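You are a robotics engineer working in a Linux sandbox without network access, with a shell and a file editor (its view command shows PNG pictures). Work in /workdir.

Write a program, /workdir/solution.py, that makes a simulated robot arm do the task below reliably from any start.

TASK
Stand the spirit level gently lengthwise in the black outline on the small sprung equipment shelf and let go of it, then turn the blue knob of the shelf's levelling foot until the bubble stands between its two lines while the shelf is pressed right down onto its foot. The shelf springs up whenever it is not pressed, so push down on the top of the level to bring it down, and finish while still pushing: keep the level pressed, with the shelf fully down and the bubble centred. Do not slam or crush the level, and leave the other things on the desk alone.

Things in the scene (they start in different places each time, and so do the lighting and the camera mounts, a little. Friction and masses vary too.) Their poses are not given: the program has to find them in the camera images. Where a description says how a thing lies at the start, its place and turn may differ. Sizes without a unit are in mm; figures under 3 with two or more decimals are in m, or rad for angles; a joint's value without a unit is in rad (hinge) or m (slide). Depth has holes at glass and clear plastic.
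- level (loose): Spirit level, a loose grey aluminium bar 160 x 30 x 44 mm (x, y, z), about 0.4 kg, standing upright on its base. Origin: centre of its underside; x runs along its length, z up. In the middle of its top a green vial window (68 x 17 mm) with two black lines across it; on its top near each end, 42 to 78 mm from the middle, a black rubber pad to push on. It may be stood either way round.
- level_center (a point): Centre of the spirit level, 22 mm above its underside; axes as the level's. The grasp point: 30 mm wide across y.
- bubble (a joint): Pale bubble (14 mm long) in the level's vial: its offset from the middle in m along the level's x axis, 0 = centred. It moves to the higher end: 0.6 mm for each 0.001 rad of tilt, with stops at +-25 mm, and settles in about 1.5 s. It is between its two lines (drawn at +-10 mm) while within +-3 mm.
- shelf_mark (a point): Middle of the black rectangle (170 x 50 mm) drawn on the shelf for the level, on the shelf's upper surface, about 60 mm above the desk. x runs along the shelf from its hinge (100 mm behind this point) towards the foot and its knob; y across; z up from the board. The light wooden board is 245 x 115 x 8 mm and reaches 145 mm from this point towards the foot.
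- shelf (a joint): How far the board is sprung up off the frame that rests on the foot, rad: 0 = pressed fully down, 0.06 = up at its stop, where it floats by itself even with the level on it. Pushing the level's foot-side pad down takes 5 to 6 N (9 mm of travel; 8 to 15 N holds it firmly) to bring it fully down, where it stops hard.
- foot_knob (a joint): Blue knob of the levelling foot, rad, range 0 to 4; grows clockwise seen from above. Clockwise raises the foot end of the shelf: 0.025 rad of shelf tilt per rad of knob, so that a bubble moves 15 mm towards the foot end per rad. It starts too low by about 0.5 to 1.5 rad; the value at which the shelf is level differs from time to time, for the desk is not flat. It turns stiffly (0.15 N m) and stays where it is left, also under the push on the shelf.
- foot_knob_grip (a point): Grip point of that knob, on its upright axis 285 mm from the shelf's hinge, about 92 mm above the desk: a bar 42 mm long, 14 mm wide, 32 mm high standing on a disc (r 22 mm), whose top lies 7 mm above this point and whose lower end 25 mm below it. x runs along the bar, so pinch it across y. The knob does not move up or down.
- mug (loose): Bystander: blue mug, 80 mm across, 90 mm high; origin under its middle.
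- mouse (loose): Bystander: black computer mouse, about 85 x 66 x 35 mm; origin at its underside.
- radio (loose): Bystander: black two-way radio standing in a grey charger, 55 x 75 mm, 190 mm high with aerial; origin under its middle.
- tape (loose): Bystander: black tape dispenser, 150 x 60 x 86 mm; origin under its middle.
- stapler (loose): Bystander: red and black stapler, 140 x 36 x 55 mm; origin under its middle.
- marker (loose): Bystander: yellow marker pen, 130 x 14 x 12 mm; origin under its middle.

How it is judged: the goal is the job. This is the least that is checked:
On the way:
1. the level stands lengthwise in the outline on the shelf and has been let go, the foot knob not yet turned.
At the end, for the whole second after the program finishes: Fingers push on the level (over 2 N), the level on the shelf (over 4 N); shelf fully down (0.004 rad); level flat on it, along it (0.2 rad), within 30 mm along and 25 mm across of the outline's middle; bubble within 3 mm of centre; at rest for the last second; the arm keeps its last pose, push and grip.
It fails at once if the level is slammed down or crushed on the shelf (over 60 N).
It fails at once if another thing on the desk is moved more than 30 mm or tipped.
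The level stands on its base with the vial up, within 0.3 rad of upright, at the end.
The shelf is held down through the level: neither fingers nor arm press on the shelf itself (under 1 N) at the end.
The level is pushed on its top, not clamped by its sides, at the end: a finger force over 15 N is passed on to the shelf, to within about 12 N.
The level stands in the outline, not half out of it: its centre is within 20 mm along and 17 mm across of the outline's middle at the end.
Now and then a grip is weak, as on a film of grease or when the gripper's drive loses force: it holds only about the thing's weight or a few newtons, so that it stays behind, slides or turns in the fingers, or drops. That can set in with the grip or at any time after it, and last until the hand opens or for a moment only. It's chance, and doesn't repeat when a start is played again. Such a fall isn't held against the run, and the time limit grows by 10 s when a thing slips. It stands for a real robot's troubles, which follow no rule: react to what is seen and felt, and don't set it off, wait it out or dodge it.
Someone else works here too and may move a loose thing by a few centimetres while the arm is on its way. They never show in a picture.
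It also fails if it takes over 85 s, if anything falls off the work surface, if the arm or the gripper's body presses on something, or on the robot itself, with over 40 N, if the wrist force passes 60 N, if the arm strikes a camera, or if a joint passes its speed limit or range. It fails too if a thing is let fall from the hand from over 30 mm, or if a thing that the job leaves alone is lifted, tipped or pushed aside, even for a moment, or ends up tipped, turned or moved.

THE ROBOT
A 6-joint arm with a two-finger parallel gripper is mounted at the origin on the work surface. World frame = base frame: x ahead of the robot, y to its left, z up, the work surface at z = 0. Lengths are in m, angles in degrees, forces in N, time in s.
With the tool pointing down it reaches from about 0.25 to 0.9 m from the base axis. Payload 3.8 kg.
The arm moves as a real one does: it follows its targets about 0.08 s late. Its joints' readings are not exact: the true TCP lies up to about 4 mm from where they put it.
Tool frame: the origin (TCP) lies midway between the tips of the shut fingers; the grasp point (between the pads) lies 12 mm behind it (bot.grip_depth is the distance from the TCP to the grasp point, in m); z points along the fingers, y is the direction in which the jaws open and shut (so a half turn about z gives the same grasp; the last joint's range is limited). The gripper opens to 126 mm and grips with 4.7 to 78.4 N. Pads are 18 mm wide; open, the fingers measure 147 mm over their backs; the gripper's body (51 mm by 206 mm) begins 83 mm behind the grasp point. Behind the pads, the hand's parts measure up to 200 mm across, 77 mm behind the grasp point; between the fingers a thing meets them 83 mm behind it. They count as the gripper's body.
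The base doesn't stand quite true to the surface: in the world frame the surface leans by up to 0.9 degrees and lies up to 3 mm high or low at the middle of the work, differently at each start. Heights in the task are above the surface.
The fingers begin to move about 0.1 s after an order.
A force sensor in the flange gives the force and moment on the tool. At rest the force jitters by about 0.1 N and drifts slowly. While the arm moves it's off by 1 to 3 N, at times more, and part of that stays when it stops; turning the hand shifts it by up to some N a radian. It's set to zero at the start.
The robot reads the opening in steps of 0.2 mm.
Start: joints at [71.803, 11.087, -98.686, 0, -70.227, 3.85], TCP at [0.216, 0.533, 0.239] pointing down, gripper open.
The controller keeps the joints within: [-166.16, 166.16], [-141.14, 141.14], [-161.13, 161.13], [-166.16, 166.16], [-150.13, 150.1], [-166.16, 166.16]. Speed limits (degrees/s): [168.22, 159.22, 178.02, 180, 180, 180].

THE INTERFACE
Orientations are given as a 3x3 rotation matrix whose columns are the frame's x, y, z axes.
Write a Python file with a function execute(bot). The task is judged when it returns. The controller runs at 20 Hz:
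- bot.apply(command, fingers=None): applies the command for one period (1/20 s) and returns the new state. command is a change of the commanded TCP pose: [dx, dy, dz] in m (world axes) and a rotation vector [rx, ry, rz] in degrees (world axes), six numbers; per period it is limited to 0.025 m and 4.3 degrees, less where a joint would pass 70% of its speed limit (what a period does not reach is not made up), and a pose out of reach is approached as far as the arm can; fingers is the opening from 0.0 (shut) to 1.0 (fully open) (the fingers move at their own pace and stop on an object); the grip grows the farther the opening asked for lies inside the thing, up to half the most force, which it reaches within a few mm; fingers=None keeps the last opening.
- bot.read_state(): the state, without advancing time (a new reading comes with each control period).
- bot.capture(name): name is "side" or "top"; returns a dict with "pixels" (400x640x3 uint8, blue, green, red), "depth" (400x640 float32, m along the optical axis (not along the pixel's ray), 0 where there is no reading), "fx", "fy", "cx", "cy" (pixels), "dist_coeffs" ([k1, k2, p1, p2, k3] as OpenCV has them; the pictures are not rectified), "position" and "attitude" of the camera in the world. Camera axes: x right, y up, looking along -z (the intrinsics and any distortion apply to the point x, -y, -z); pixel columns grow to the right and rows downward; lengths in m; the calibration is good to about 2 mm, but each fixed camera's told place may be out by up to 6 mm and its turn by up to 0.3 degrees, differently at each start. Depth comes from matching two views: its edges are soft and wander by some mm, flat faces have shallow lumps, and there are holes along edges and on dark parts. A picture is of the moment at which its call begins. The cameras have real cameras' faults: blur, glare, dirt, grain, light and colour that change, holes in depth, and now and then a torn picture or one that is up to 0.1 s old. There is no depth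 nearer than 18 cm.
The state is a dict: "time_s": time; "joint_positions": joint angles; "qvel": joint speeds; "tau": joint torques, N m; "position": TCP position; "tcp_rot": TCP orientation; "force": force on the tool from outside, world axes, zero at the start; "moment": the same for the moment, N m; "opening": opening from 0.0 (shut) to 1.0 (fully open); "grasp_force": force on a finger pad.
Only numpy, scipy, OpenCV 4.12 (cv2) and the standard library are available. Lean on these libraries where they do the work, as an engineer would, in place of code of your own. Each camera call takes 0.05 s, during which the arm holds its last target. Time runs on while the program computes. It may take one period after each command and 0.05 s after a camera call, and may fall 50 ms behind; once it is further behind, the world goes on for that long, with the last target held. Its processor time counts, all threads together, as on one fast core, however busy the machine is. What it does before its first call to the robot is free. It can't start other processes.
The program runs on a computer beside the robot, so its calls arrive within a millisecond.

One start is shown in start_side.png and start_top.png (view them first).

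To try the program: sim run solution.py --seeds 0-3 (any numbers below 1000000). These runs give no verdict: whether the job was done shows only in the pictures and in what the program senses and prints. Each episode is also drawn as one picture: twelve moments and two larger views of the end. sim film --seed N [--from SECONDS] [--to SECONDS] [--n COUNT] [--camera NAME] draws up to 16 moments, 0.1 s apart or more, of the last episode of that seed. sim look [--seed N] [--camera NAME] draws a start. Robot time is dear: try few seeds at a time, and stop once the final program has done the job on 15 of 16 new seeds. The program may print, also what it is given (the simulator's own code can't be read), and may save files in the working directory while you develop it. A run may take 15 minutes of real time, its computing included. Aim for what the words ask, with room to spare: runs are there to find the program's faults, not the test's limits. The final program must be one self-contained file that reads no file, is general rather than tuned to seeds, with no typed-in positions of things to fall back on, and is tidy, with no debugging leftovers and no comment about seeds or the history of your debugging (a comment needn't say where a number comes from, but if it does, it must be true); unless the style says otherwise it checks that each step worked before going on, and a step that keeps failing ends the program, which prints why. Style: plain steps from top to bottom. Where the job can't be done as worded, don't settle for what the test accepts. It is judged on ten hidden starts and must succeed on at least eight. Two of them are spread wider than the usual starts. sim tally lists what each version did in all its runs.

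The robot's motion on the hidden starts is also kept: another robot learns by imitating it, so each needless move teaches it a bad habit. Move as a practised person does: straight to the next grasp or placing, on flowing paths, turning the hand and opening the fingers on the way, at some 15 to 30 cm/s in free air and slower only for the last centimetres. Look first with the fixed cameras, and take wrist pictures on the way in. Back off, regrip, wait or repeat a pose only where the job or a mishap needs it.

View /workdir/start_side.png

View /workdir/start_top.png

```bash
cd /workdir; ls -la; sim --help; nproc; python3 -c "import matplotlib; print(1)"
```

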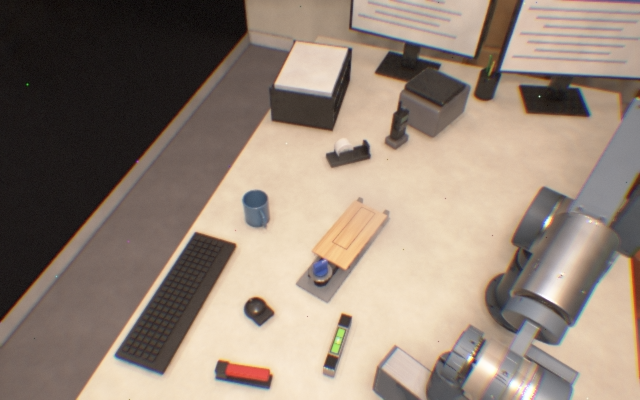

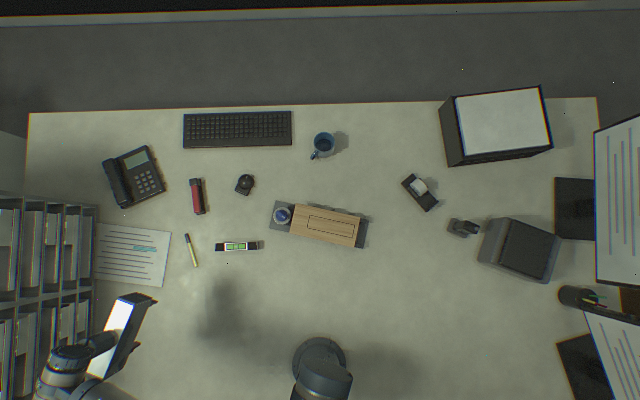

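```text
total 700
drwxr-xr-x  3 agent agent   4096 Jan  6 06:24 .
drwxr-xr-x 23 root  root    4096 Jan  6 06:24 ..
drwxr-xr-x  2 agent agent   4096 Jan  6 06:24 pics
-rw-r--r--  1 agent agent 342408 Jan  1  1970 start_side.png
-rw-r--r--  1 agent agent 359713 Jan  1  1970 start_top.png
usage: sim [-h] {run,look,film,tally} ...

positional arguments:
  {run,look,film,tally}

options:
  -h, --help            show this help message and exit
4
Traceback (most recent call last):
  File "<string>", line 1, in <module>
    import matplotlib; print(1)
    ^^^^^^^^^^^^^^^^^
ModuleNotFoundError: No module named 'matplotlib'
```

```bash
cd /workdir; for c in run look film tally; do sim $c --help; done; ls pics; python3 -c "import cv2,scipy,numpy;print(cv2.__version__,scipy.__version__,numpy.__version__)"
mkdir -p data; cat > cap.py <<'E'
import pickle, numpy as np, time
def execute(bot):
    s=bot.read_state(); print(s); print([a for a in dir(bot) if not a.startswith('_')], bot.grip_depth)
    d=[]
    for i in range(3):
        for n in ('top','side'):
            c=bot.capture(n); d.append((n,c))
    for n,c in d[:2]: print(n,{k:v for k,v in c.items() if k not in('pixels','depth')})
    pickle.dump(d,open('/workdir/data/start_%d.pkl'%int(time.time()*1000),'wb'))
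E
sim run cap.py --seeds 0-1; ls data pics
```

```text
usage: sim run [-h] [--seeds SEEDS] [--film] program

positional arguments:
  program

options:
  -h, --help     show this help message and exit
  --seeds SEEDS
  --film
usage: sim look [-h] [--seed SEED] [--camera CAMERA]

options:
  -h, --help       show this help message and exit
  --seed SEED
  --camera CAMERA
usage: sim film [-h] [--seed SEED] [--from START] [--to STOP] [--n N]
                [--camera CAMERA]

options:
  -h, --help       show this help message and exit
  --seed SEED
  --from START
  --to STOP
  --n N
  --camera CAMERA
usage: sim tally [-h] [program]

positional arguments:
  program

options:
  -h, --help  show this help message and exit
4.12.0 1.16.1 2.3.5
seed 0: ran (1.6 s)
  peaks (forces smoothed over 0.04 s; joint_speed as a share of its limit): {'wrist_N': 0.07, 'joint_speed': 0.0}
  printed:
    {'time_s': 0.0, 'joint_positions': array([ 7.18029088e+01,  1.11279344e+01, -9.87410887e+01,  4.43964685e-03,
           -7.02271875e+01,  3.84958090e+00]), 'qvel': array([ 0.05905997, -0.04460285,  0.50805828, -0.07263541, -0.12358693,
            0.00613958]), 'tau': array([-3.17241817e-02, -5.16922818e+01,  3.43244549e+01, -9.12807854e-01,
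           -4.89854761e-02,  1.29050861e-02]), 'position': array([0.21565275, 0.53243661, 0.237633  ]), 'tcp_rot': array([[ 3.75385591e-01,  9.26868548e-01, -5.93660247e-04],
           [ 9.26867215e-01, -3.75386058e-01, -1.57244004e-03],
           [-1.68029699e-03,  4.00271108e-05, -9.99998587e-01]]), 'force': array([0., 0., 0.]), 'moment': array([-2.93480876e-05, -4.12936968e-04,  2.49789866e-04]), 'grasp_force': 0.0, 'opening': 0.9997305009511733}
    ['PlanningError', 'apply', 'capture', 'grip_depth', 'read_state'] 0.0115
    top {'fx': 366.18, 'fy': 366.23, 'cx': 321.49, 'cy': 195.12, 'dist_coeffs': array([-0.03299,  0.0374 ,  0.00034, -0.00014, -0.01302]), 'position': array([ 0.43897007, -0.03401228,  1.38629887]), 'attitude': array([[-0.00732998,  0.99119587, -0.1322007 ],
           [-0.99994928, -0.00817865, -0.00587766],
           [-0.00690714,  0.13215091,  0.99120554]])}
    side {'fx': 493.22222222222223, 'fy': 493.22222222222223, 'cx': 314.9444444444444, 'cy': 219.16666666666666, 'dist_coeffs': array([0.0107, 0.    , 0.    , 0.    , 0.    ]), 'position': array([0.33120622, 0.83097209, 1.21112892]), 'attitude': array([[-0.94575581,  0.26049694, -0.19413216],
           [-0.32469333, -0.73773782,  0.59187595],
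           [ 0.01096324,  0.62280354,  0.78230145]])}
seed 1: ran (1.6 s)
  peaks (forces smoothed over 0.04 s; joint_speed as a share of its limit): {'wrist_N': 0.06, 'joint_speed': 0.0}
  printed:
    {'time_s': 0.0, 'joint_positions': array([ 7.18036570e+01,  1.11276971e+01, -9.87372582e+01,  4.25133069e-03,
           -7.02273375e+01,  3.85042493e+00]), 'qvel': array([-0.02759589,  0.04792214,  0.52771783, -0.01799079,  0.13206561,
            0.09830748]), 'tau': array([-4.22506312e-01, -5.09490956e+01,  3.42795390e+01, -9.36100260e-01,
            2.85089739e-02,  3.01029305e-02]), 'position': array([0.21565757, 0.53247179, 0.23766793]), 'tcp_rot': array([[ 3.75386146e-01,  9.26868339e-01, -5.69348113e-04],
           [ 9.26867112e-01, -3.75386576e-01, -1.50845297e-03],
           [-1.61186293e-03,  3.85423041e-05, -9.99998700e-01]]), 'force': array([0., 0., 0.]), 'moment': array([0.00478617, 0.0031906 , 0.00180348]), 'grasp_force': 0.0, 'opening': 0.9997305009511733}
    ['PlanningError', 'apply', 'capture', 'grip_depth', 'read_state'] 0.0115
    top {'fx': 366.18, 'fy': 366.23, 'cx': 321.49, 'cy': 195.12, 'dist_coeffs': array([-0.03299,  0.0374 ,  0.00034, -0.00014, -0.01302]), 'position': array([ 0.43769159, -0.01102739,  1.40746689]), 'attitude': array([[-2.03713542e-02,  9.91713069e-01, -1.26847141e-01],
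           [-9.99790723e-01, -2.04447386e-02,  7.23520320e-04],
           [-1.87583208e-03,  1.26835334e-01,  9.91922013e-01]])}
    side {'fx': 493.22222222222223, 'fy': 493.22222222222223, 'cx': 314.9444444444444, 'cy': 219.16666666666666, 'dist_coeffs': array([0.0107, 0.    , 0.    , 0.    , 0.    ]), 'position': array([0.34523378, 0.8567229 , 1.21925066]), 'attitude': array([[-9.56955430e-01,  2.26270800e-01, -1.81763113e-01],
           [-2.90233935e-01, -7.47677234e-01,  5.97279681e-01],
           [-7.53190239e-04,  6.24323858e-01,  7.81165254e-01]])}
2 run
data:
start_1799216714596.pkl
start_1799216714626.pkl

pics:
```

```bash
cd /workdir; sim run cap.py --seeds 2-9 | grep -c ran; ls data; cat > v.py <<'E'
import pickle,glob,cv2,numpy as np
fs=sorted(glob.glob('data/start_*.pkl'))
for n,i in (('top',0),('side',1)):
    ims=[pickle.load(open(f,'rb'))[i][1]['pixels'] for f in fs[1:10]]
    cv2.imwrite(f'pics/all_{n}.png',np.vstack([np.hstack(ims[k:k+3]) for k in (0,3,6)]))
d=pickle.load(open(fs[0],'rb'))
rows=[]
for (n,c),(x,y) in zip(d[:2],((200,170),(240,190))):
    w,h=(200,110) if n=='top' else (200,200)
    im=cv2.resize(c['pixels'][y:y+h,x:x+w],None,fx=4,fy=4,interpolation=cv2.INTER_CUBIC)
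    z=c['depth'][y:y+h,x:x+w]; v,u=np.mgrid[y:y+h,x:x+w]
    P=np.stack([(u-c['cx'])/c['fx']*z,-(v-c['cy'])/c['fy']*z,-z],-1)@c['attitude'].T+c['position']
    H=cv2.applyColorMap(np.clip((P[...,2]+.02)/.13*255,0,255).astype('u1'),cv2.COLORMAP_JET);H[z==0]=0
    rows.append(np.hstack([im,cv2.resize(H,None,fx=4,fy=4,interpolation=0)]))
cv2.imwrite('pics/z.png',np.vstack(rows))
E
python3 v.py
```

View /workdir/pics/all_top.png

View /workdir/pics/all_side.png

View /workdir/pics/z.png

```text
8
start_1799216714596.pkl
start_1799216714626.pkl
start_1799216728919.pkl
start_1799216729001.pkl
start_1799216729025.pkl
start_1799216729119.pkl
start_1799216732891.pkl
start_1799216732975.pkl
start_1799216733021.pkl
start_1799216733213.pkl
```

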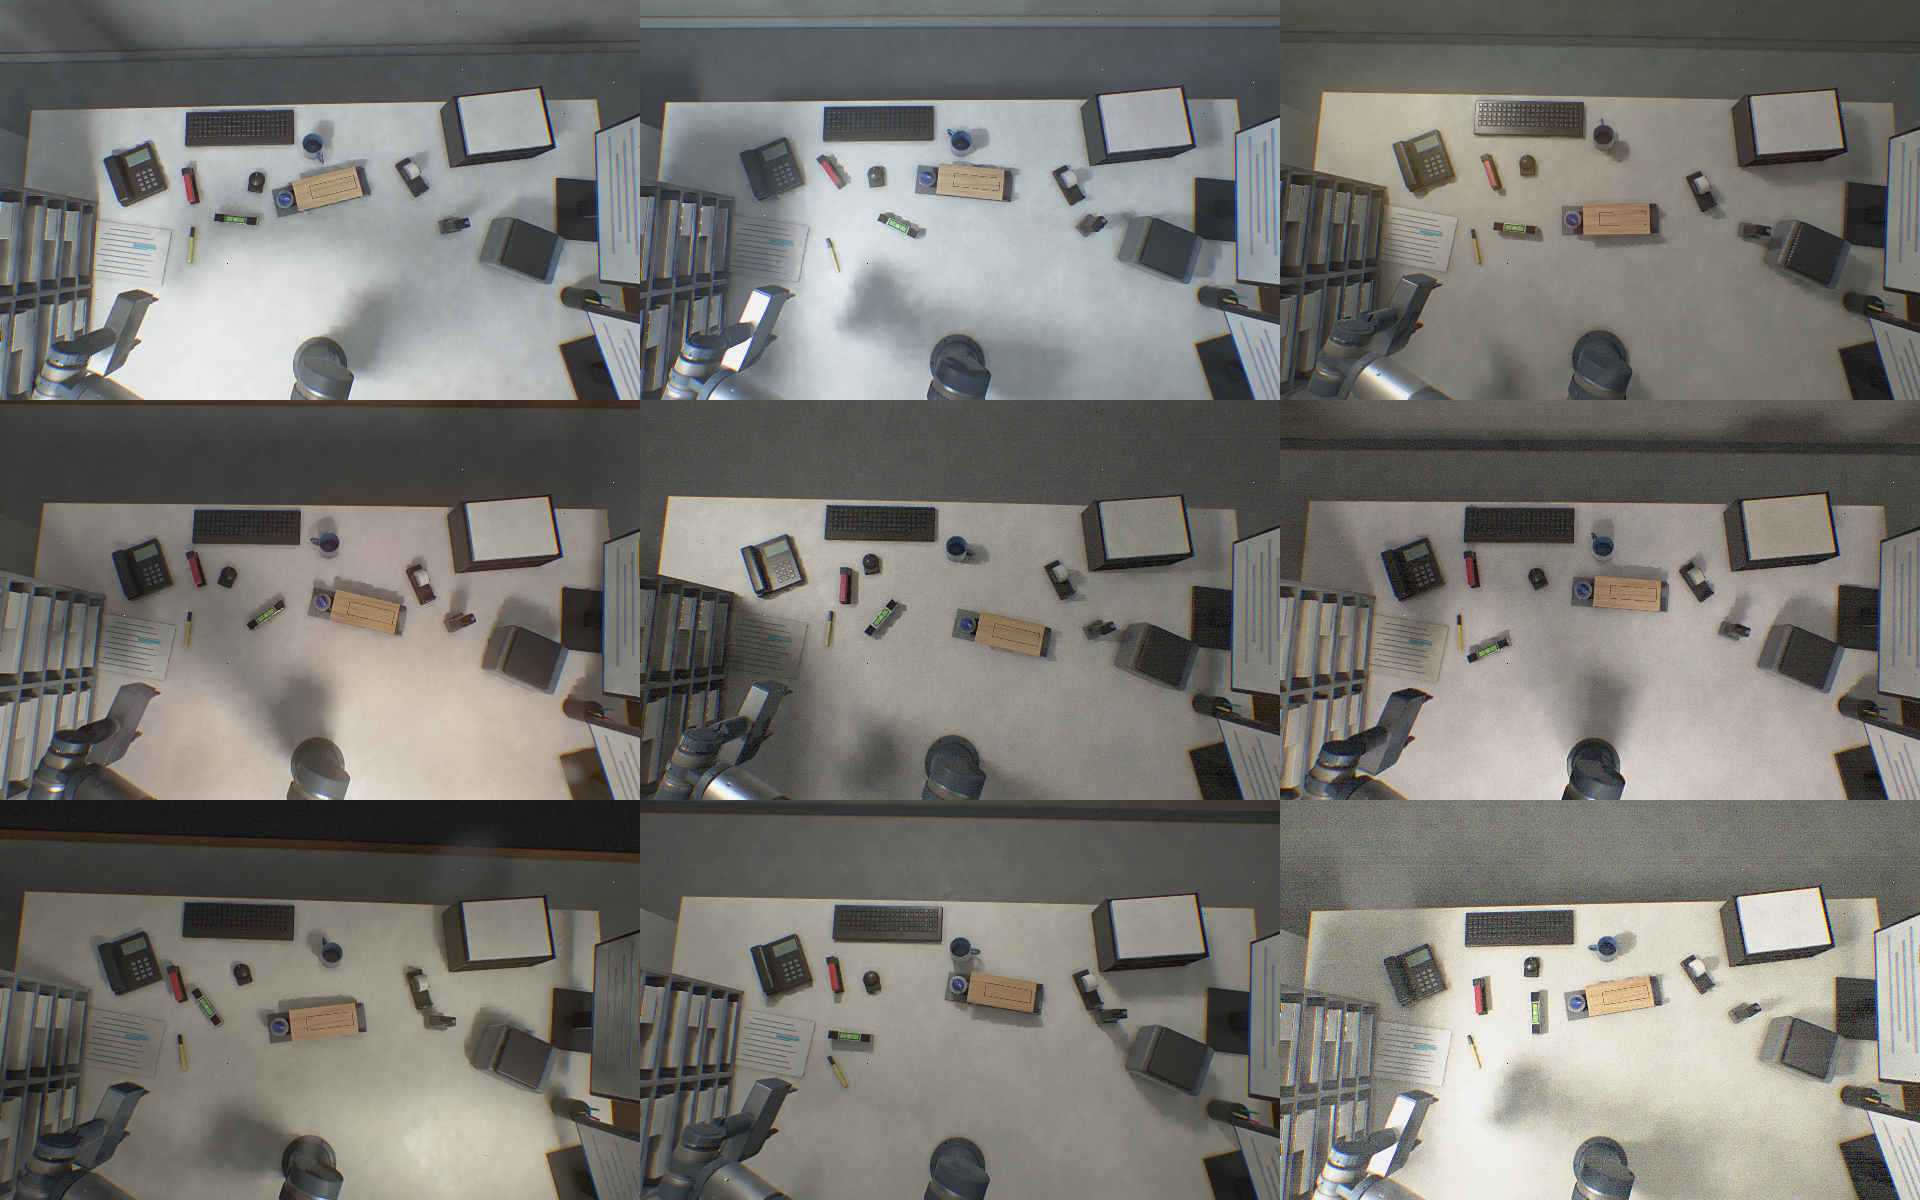

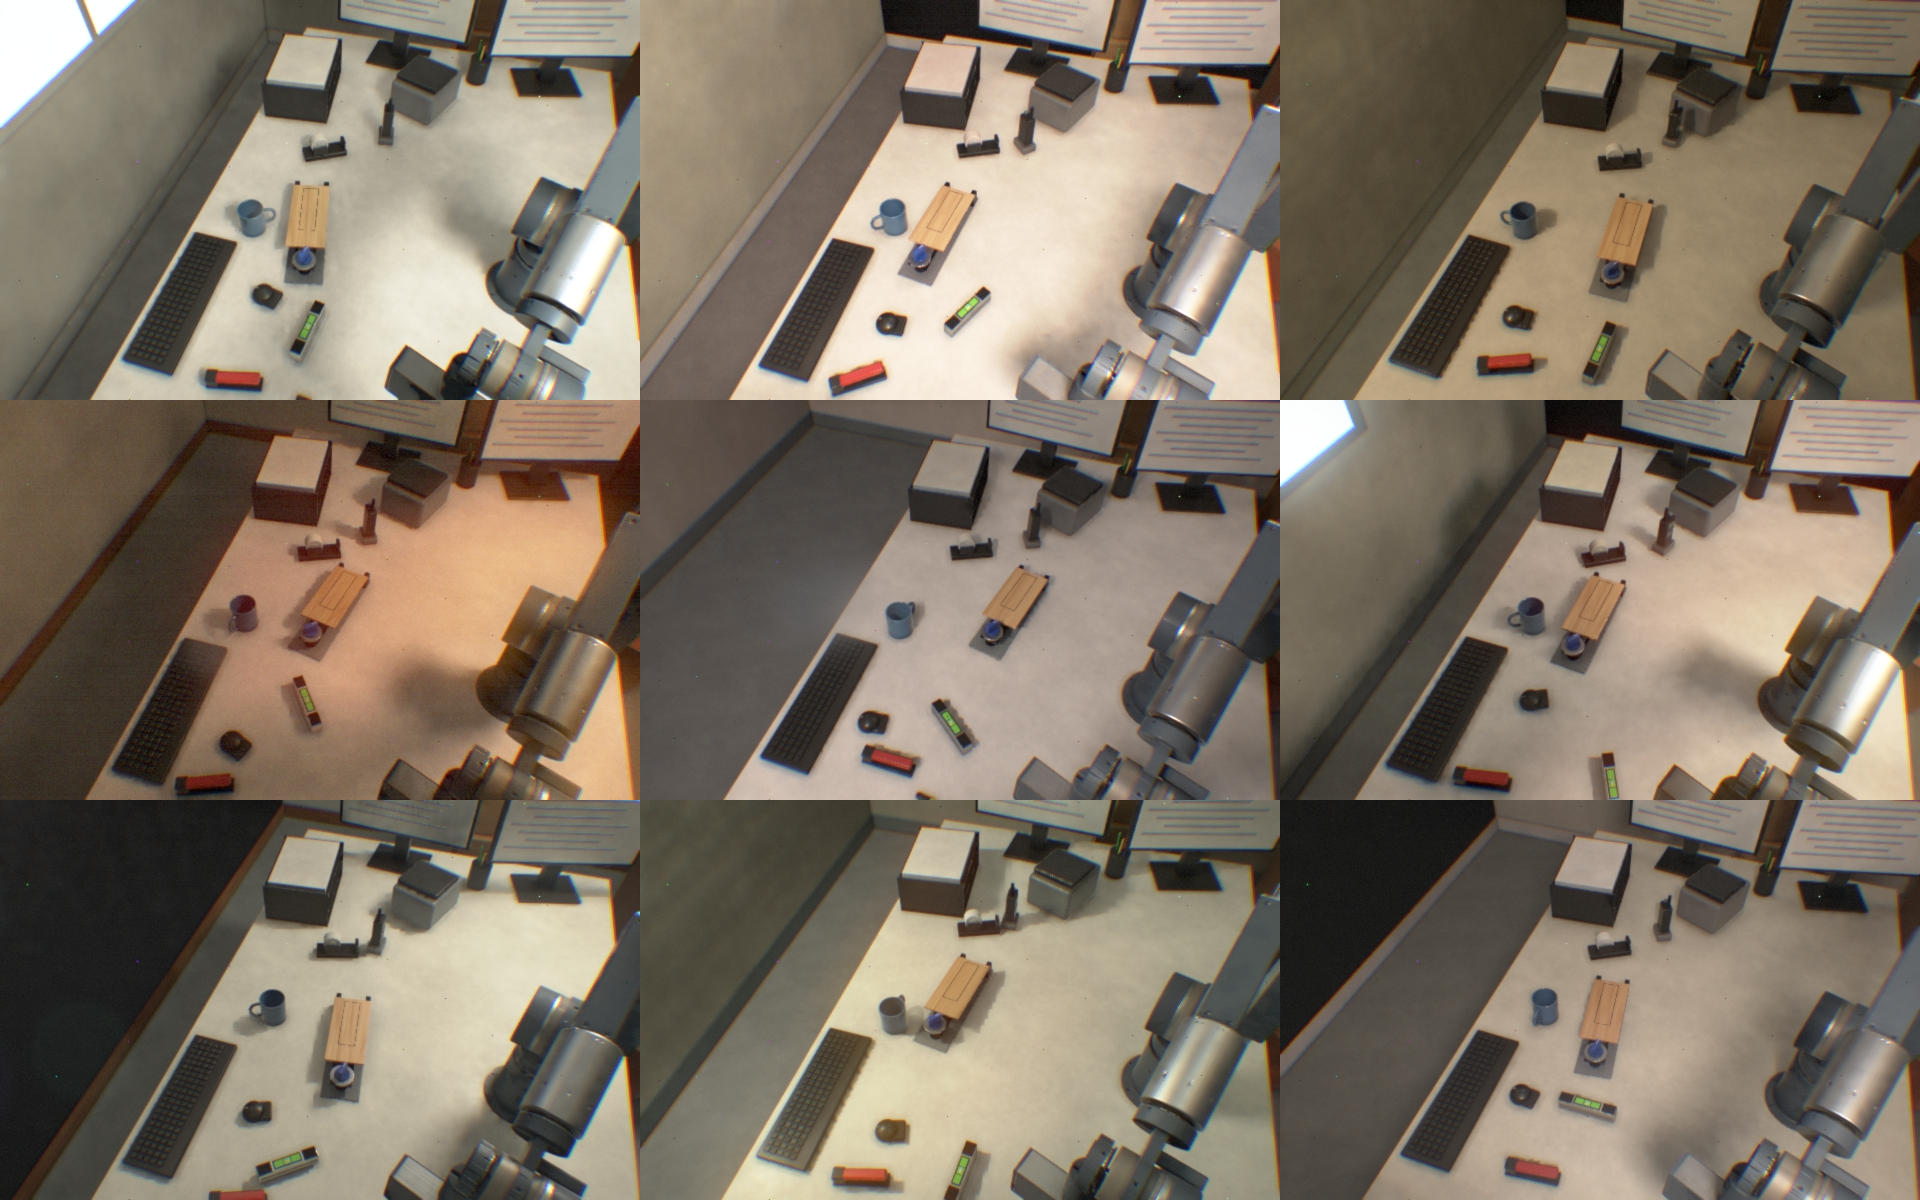

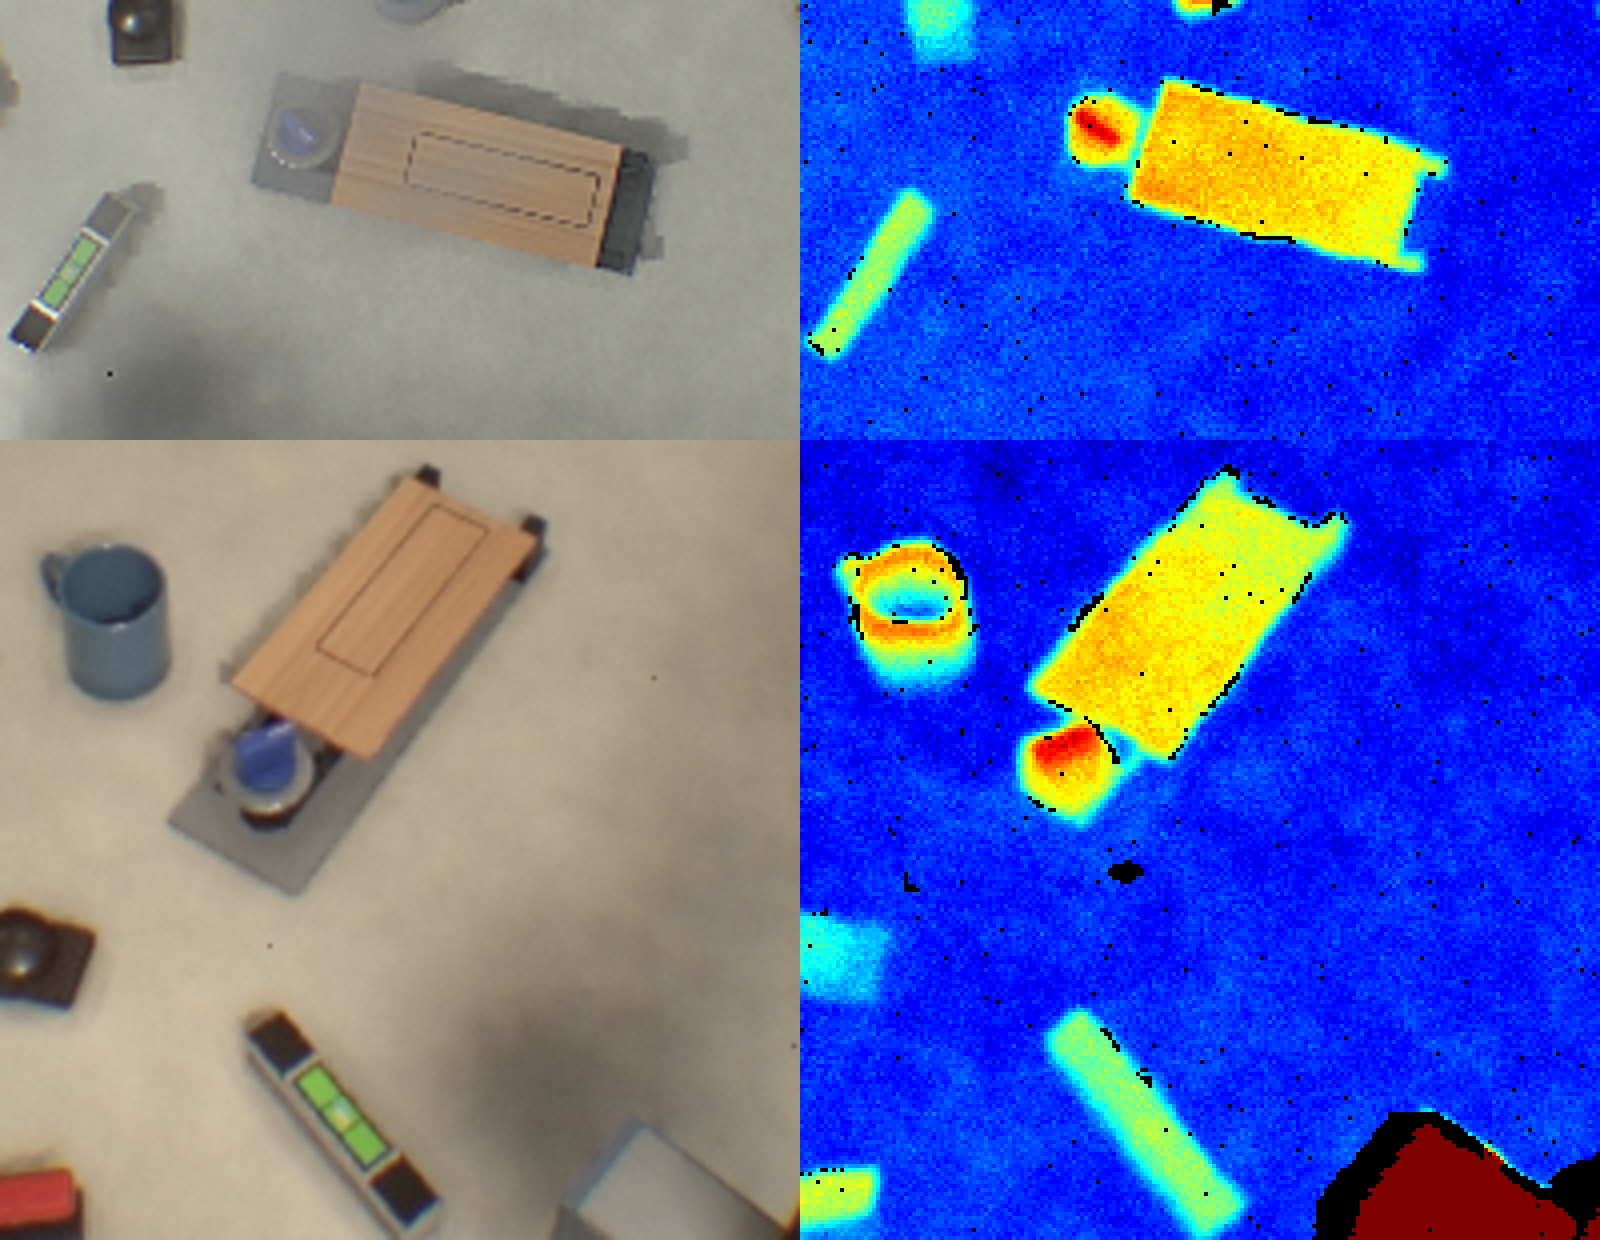

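```bash
cd /workdir; cat > v2.py <<'E'
import pickle,glob,cv2,numpy as np
fs=sorted(glob.glob('data/start_*.pkl'))
def cloud(c):
    v,u=np.mgrid[:400,:640];K=np.array([[c['fx'],0,c['cx']],[0,c['fy'],c['cy']],[0,0,1]])
    n=cv2.undistortPoints(np.stack([u,v],-1).reshape(-1,1,2).astype('f4'),K,c['dist_coeffs']).reshape(400,640,2)
    z=c['depth'];return np.stack([n[...,0]*z,-n[...,1]*z,-z],-1)@c['attitude'].T+c['position']
tiles=[]
for f in fs:
    d=pickle.load(open(f,'rb'));row=[]
    for i in (0,1):
        c=d[i][1];P=cloud(c)
        m=(abs(P[...,0]-.48)<.25)&(abs(P[...,1]-.1)<.35)&(abs(P[...,2])<.025)&(c['depth']>0)
        Q=P[m];A=np.c_[Q[:,0]-.5,Q[:,1]-.1,np.ones(len(Q))];k=np.ones(len(Q),bool)
        for _ in range(4):
            w=np.linalg.lstsq(A[k],Q[k,2],rcond=None)[0];r=Q[:,2]-A@w;k=abs(r)<2.5*r[k].std()
        h=P[...,2]-(w[0]*(P[...,0]-.5)+w[1]*(P[...,1]-.1)+w[2])
        im=c['pixels'].astype('f4');g=(im[...,1]-(im[...,0]+im[...,2])/2)/(im.sum(-1)+30)
        g=cv2.GaussianBlur((g*(abs(h-.044)<.012)*(abs(P[...,0]-.5)<.3)*(abs(P[...,1]-.2)<.35)).astype('f4'),(0,0),3)
        y,x=np.unravel_index(g.argmax(),g.shape)
        gg=(im[...,1]-(im[...,0]+im[...,2])/2)/(im.sum(-1)+30)
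        mm=(np.linalg.norm(P-P[y,x],axis=-1)<.06)&(gg>.6*g.max()+.01)
        print(d[i][0],np.round(w*1000,1),'sd',round(r[k].std()*1000,1),'lvl',np.round(P[mm].mean(0)*1000,1),round(h[mm].mean()*1000,1), 'dframe',np.std((d[i][1]['depth']-d[i+2][1]['depth'])[m&(d[i+2][1]['depth']>0)]).round(4))
        y=min(y,400-20)
        row.append(cv2.resize(c['pixels'][y-20:y+20,x-20:x+20],None,fx=9,fy=9,interpolation=0))
    tiles.append(np.vstack(row))
cv2.imwrite('pics/z.png',np.vstack([np.hstack(tiles[:5]),np.hstack(tiles[5:10])]))
E
python3 v2.py; sim look --seed 0 --camera foo; ls -R . | head -40
```

View /workdir/pics/z.png

```text
top [-0.9 10.2  2.3] sd 3.2 lvl [458.9 359.3  47.3] 42.3 dframe 0.0044
side [-3.3 10.1 -0.6] sd 3.3 lvl [455.  355.2  47.1] 44.9 dframe 0.0052
top [-13.5   3.9   3.3] sd 3.2 lvl [529.7 312.1  44.8] 41.1 dframe 0.0045
side [-11.8  -3.6  -6.2] sd 3.5 lvl [535.8 299.8  37.5] 44.8 dframe 0.0054
top [ 1.7 13.   0.7] sd 3.2 lvl [497.8 214.6  44. ] 41.8 dframe 0.0045
side [ 2.9 13.2  0.7] sd 3.4 lvl [498.1 217.2  44. ] 41.8 dframe 0.0052
top [15.5  2.3 -4. ] sd 3.4 lvl [467.6 322.9  37.3] 41.3 dframe 0.0047
side [17.3 -1.8 -1.4] sd 3.4 lvl [467.9 324.6  41.1] 43.4 dframe 0.0053
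top [-9.3 -1.8 -3.7] sd 3.3 lvl [545.4 207.2  38.6] 42.9 dframe 0.0046
side [-12.1  -1.2   0.6] sd 3.3 lvl [541.9 202.7  43.4] 43.4 dframe 0.0053
top [ 6.4 11.  10. ] sd 3.3 lvl [532.5 271.2  56.1] 44.1 dframe 0.0045
side [ 8.1 13.5  0.7] sd 3.6 lvl [533.5 277.5  44.5] 41.2 dframe 0.0054
top [-8.9  0.6  1. ] sd 3.2 lvl [411.  395.   44.7] 42.7 dframe 0.0044
side [-6.6  0.4  6.5] sd 3.4 lvl [417.3 395.8  50.1] 42.9 dframe 0.0051
top [-7.3 -1.8  0.3] sd 3.3 lvl [562.3 392.6  43.2] 43.8 dframe 0.0045
side [-6.6 -2.8 -3.8] sd 3.6 lvl [557.1 385.4  36.8] 41.8 dframe 0.0054
top [12.3 11.4  2. ] sd 3.2 lvl [453.3 409.1  47.5] 42.6 dframe 0.0044
side [ 8.  12.5 -0.3] sd 3.3 lvl [452.7 412.   46.1] 42.8 dframe 0.0053
top [-8.7 -7.2 -2.7] sd 3.4 lvl [559.1 232.7  38. ] 42.2 dframe 0.0046
side [-11.6  -1.   -8.4] sd 3.5 lvl [560.2 238.   35.1] 44.3 dframe 0.0054
.:
cap.py
data
pics
start_side.png
start_top.png
v.py
v2.py

./data:
start_1799216714596.pkl
start_1799216714626.pkl
start_1799216728919.pkl
start_1799216729001.pkl
start_1799216729025.pkl
start_1799216729119.pkl
start_1799216732891.pkl
start_1799216732975.pkl
start_1799216733021.pkl
start_1799216733213.pkl

./pics:
all_side.png
all_top.png
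z.png
refused: cameras: side, top
```

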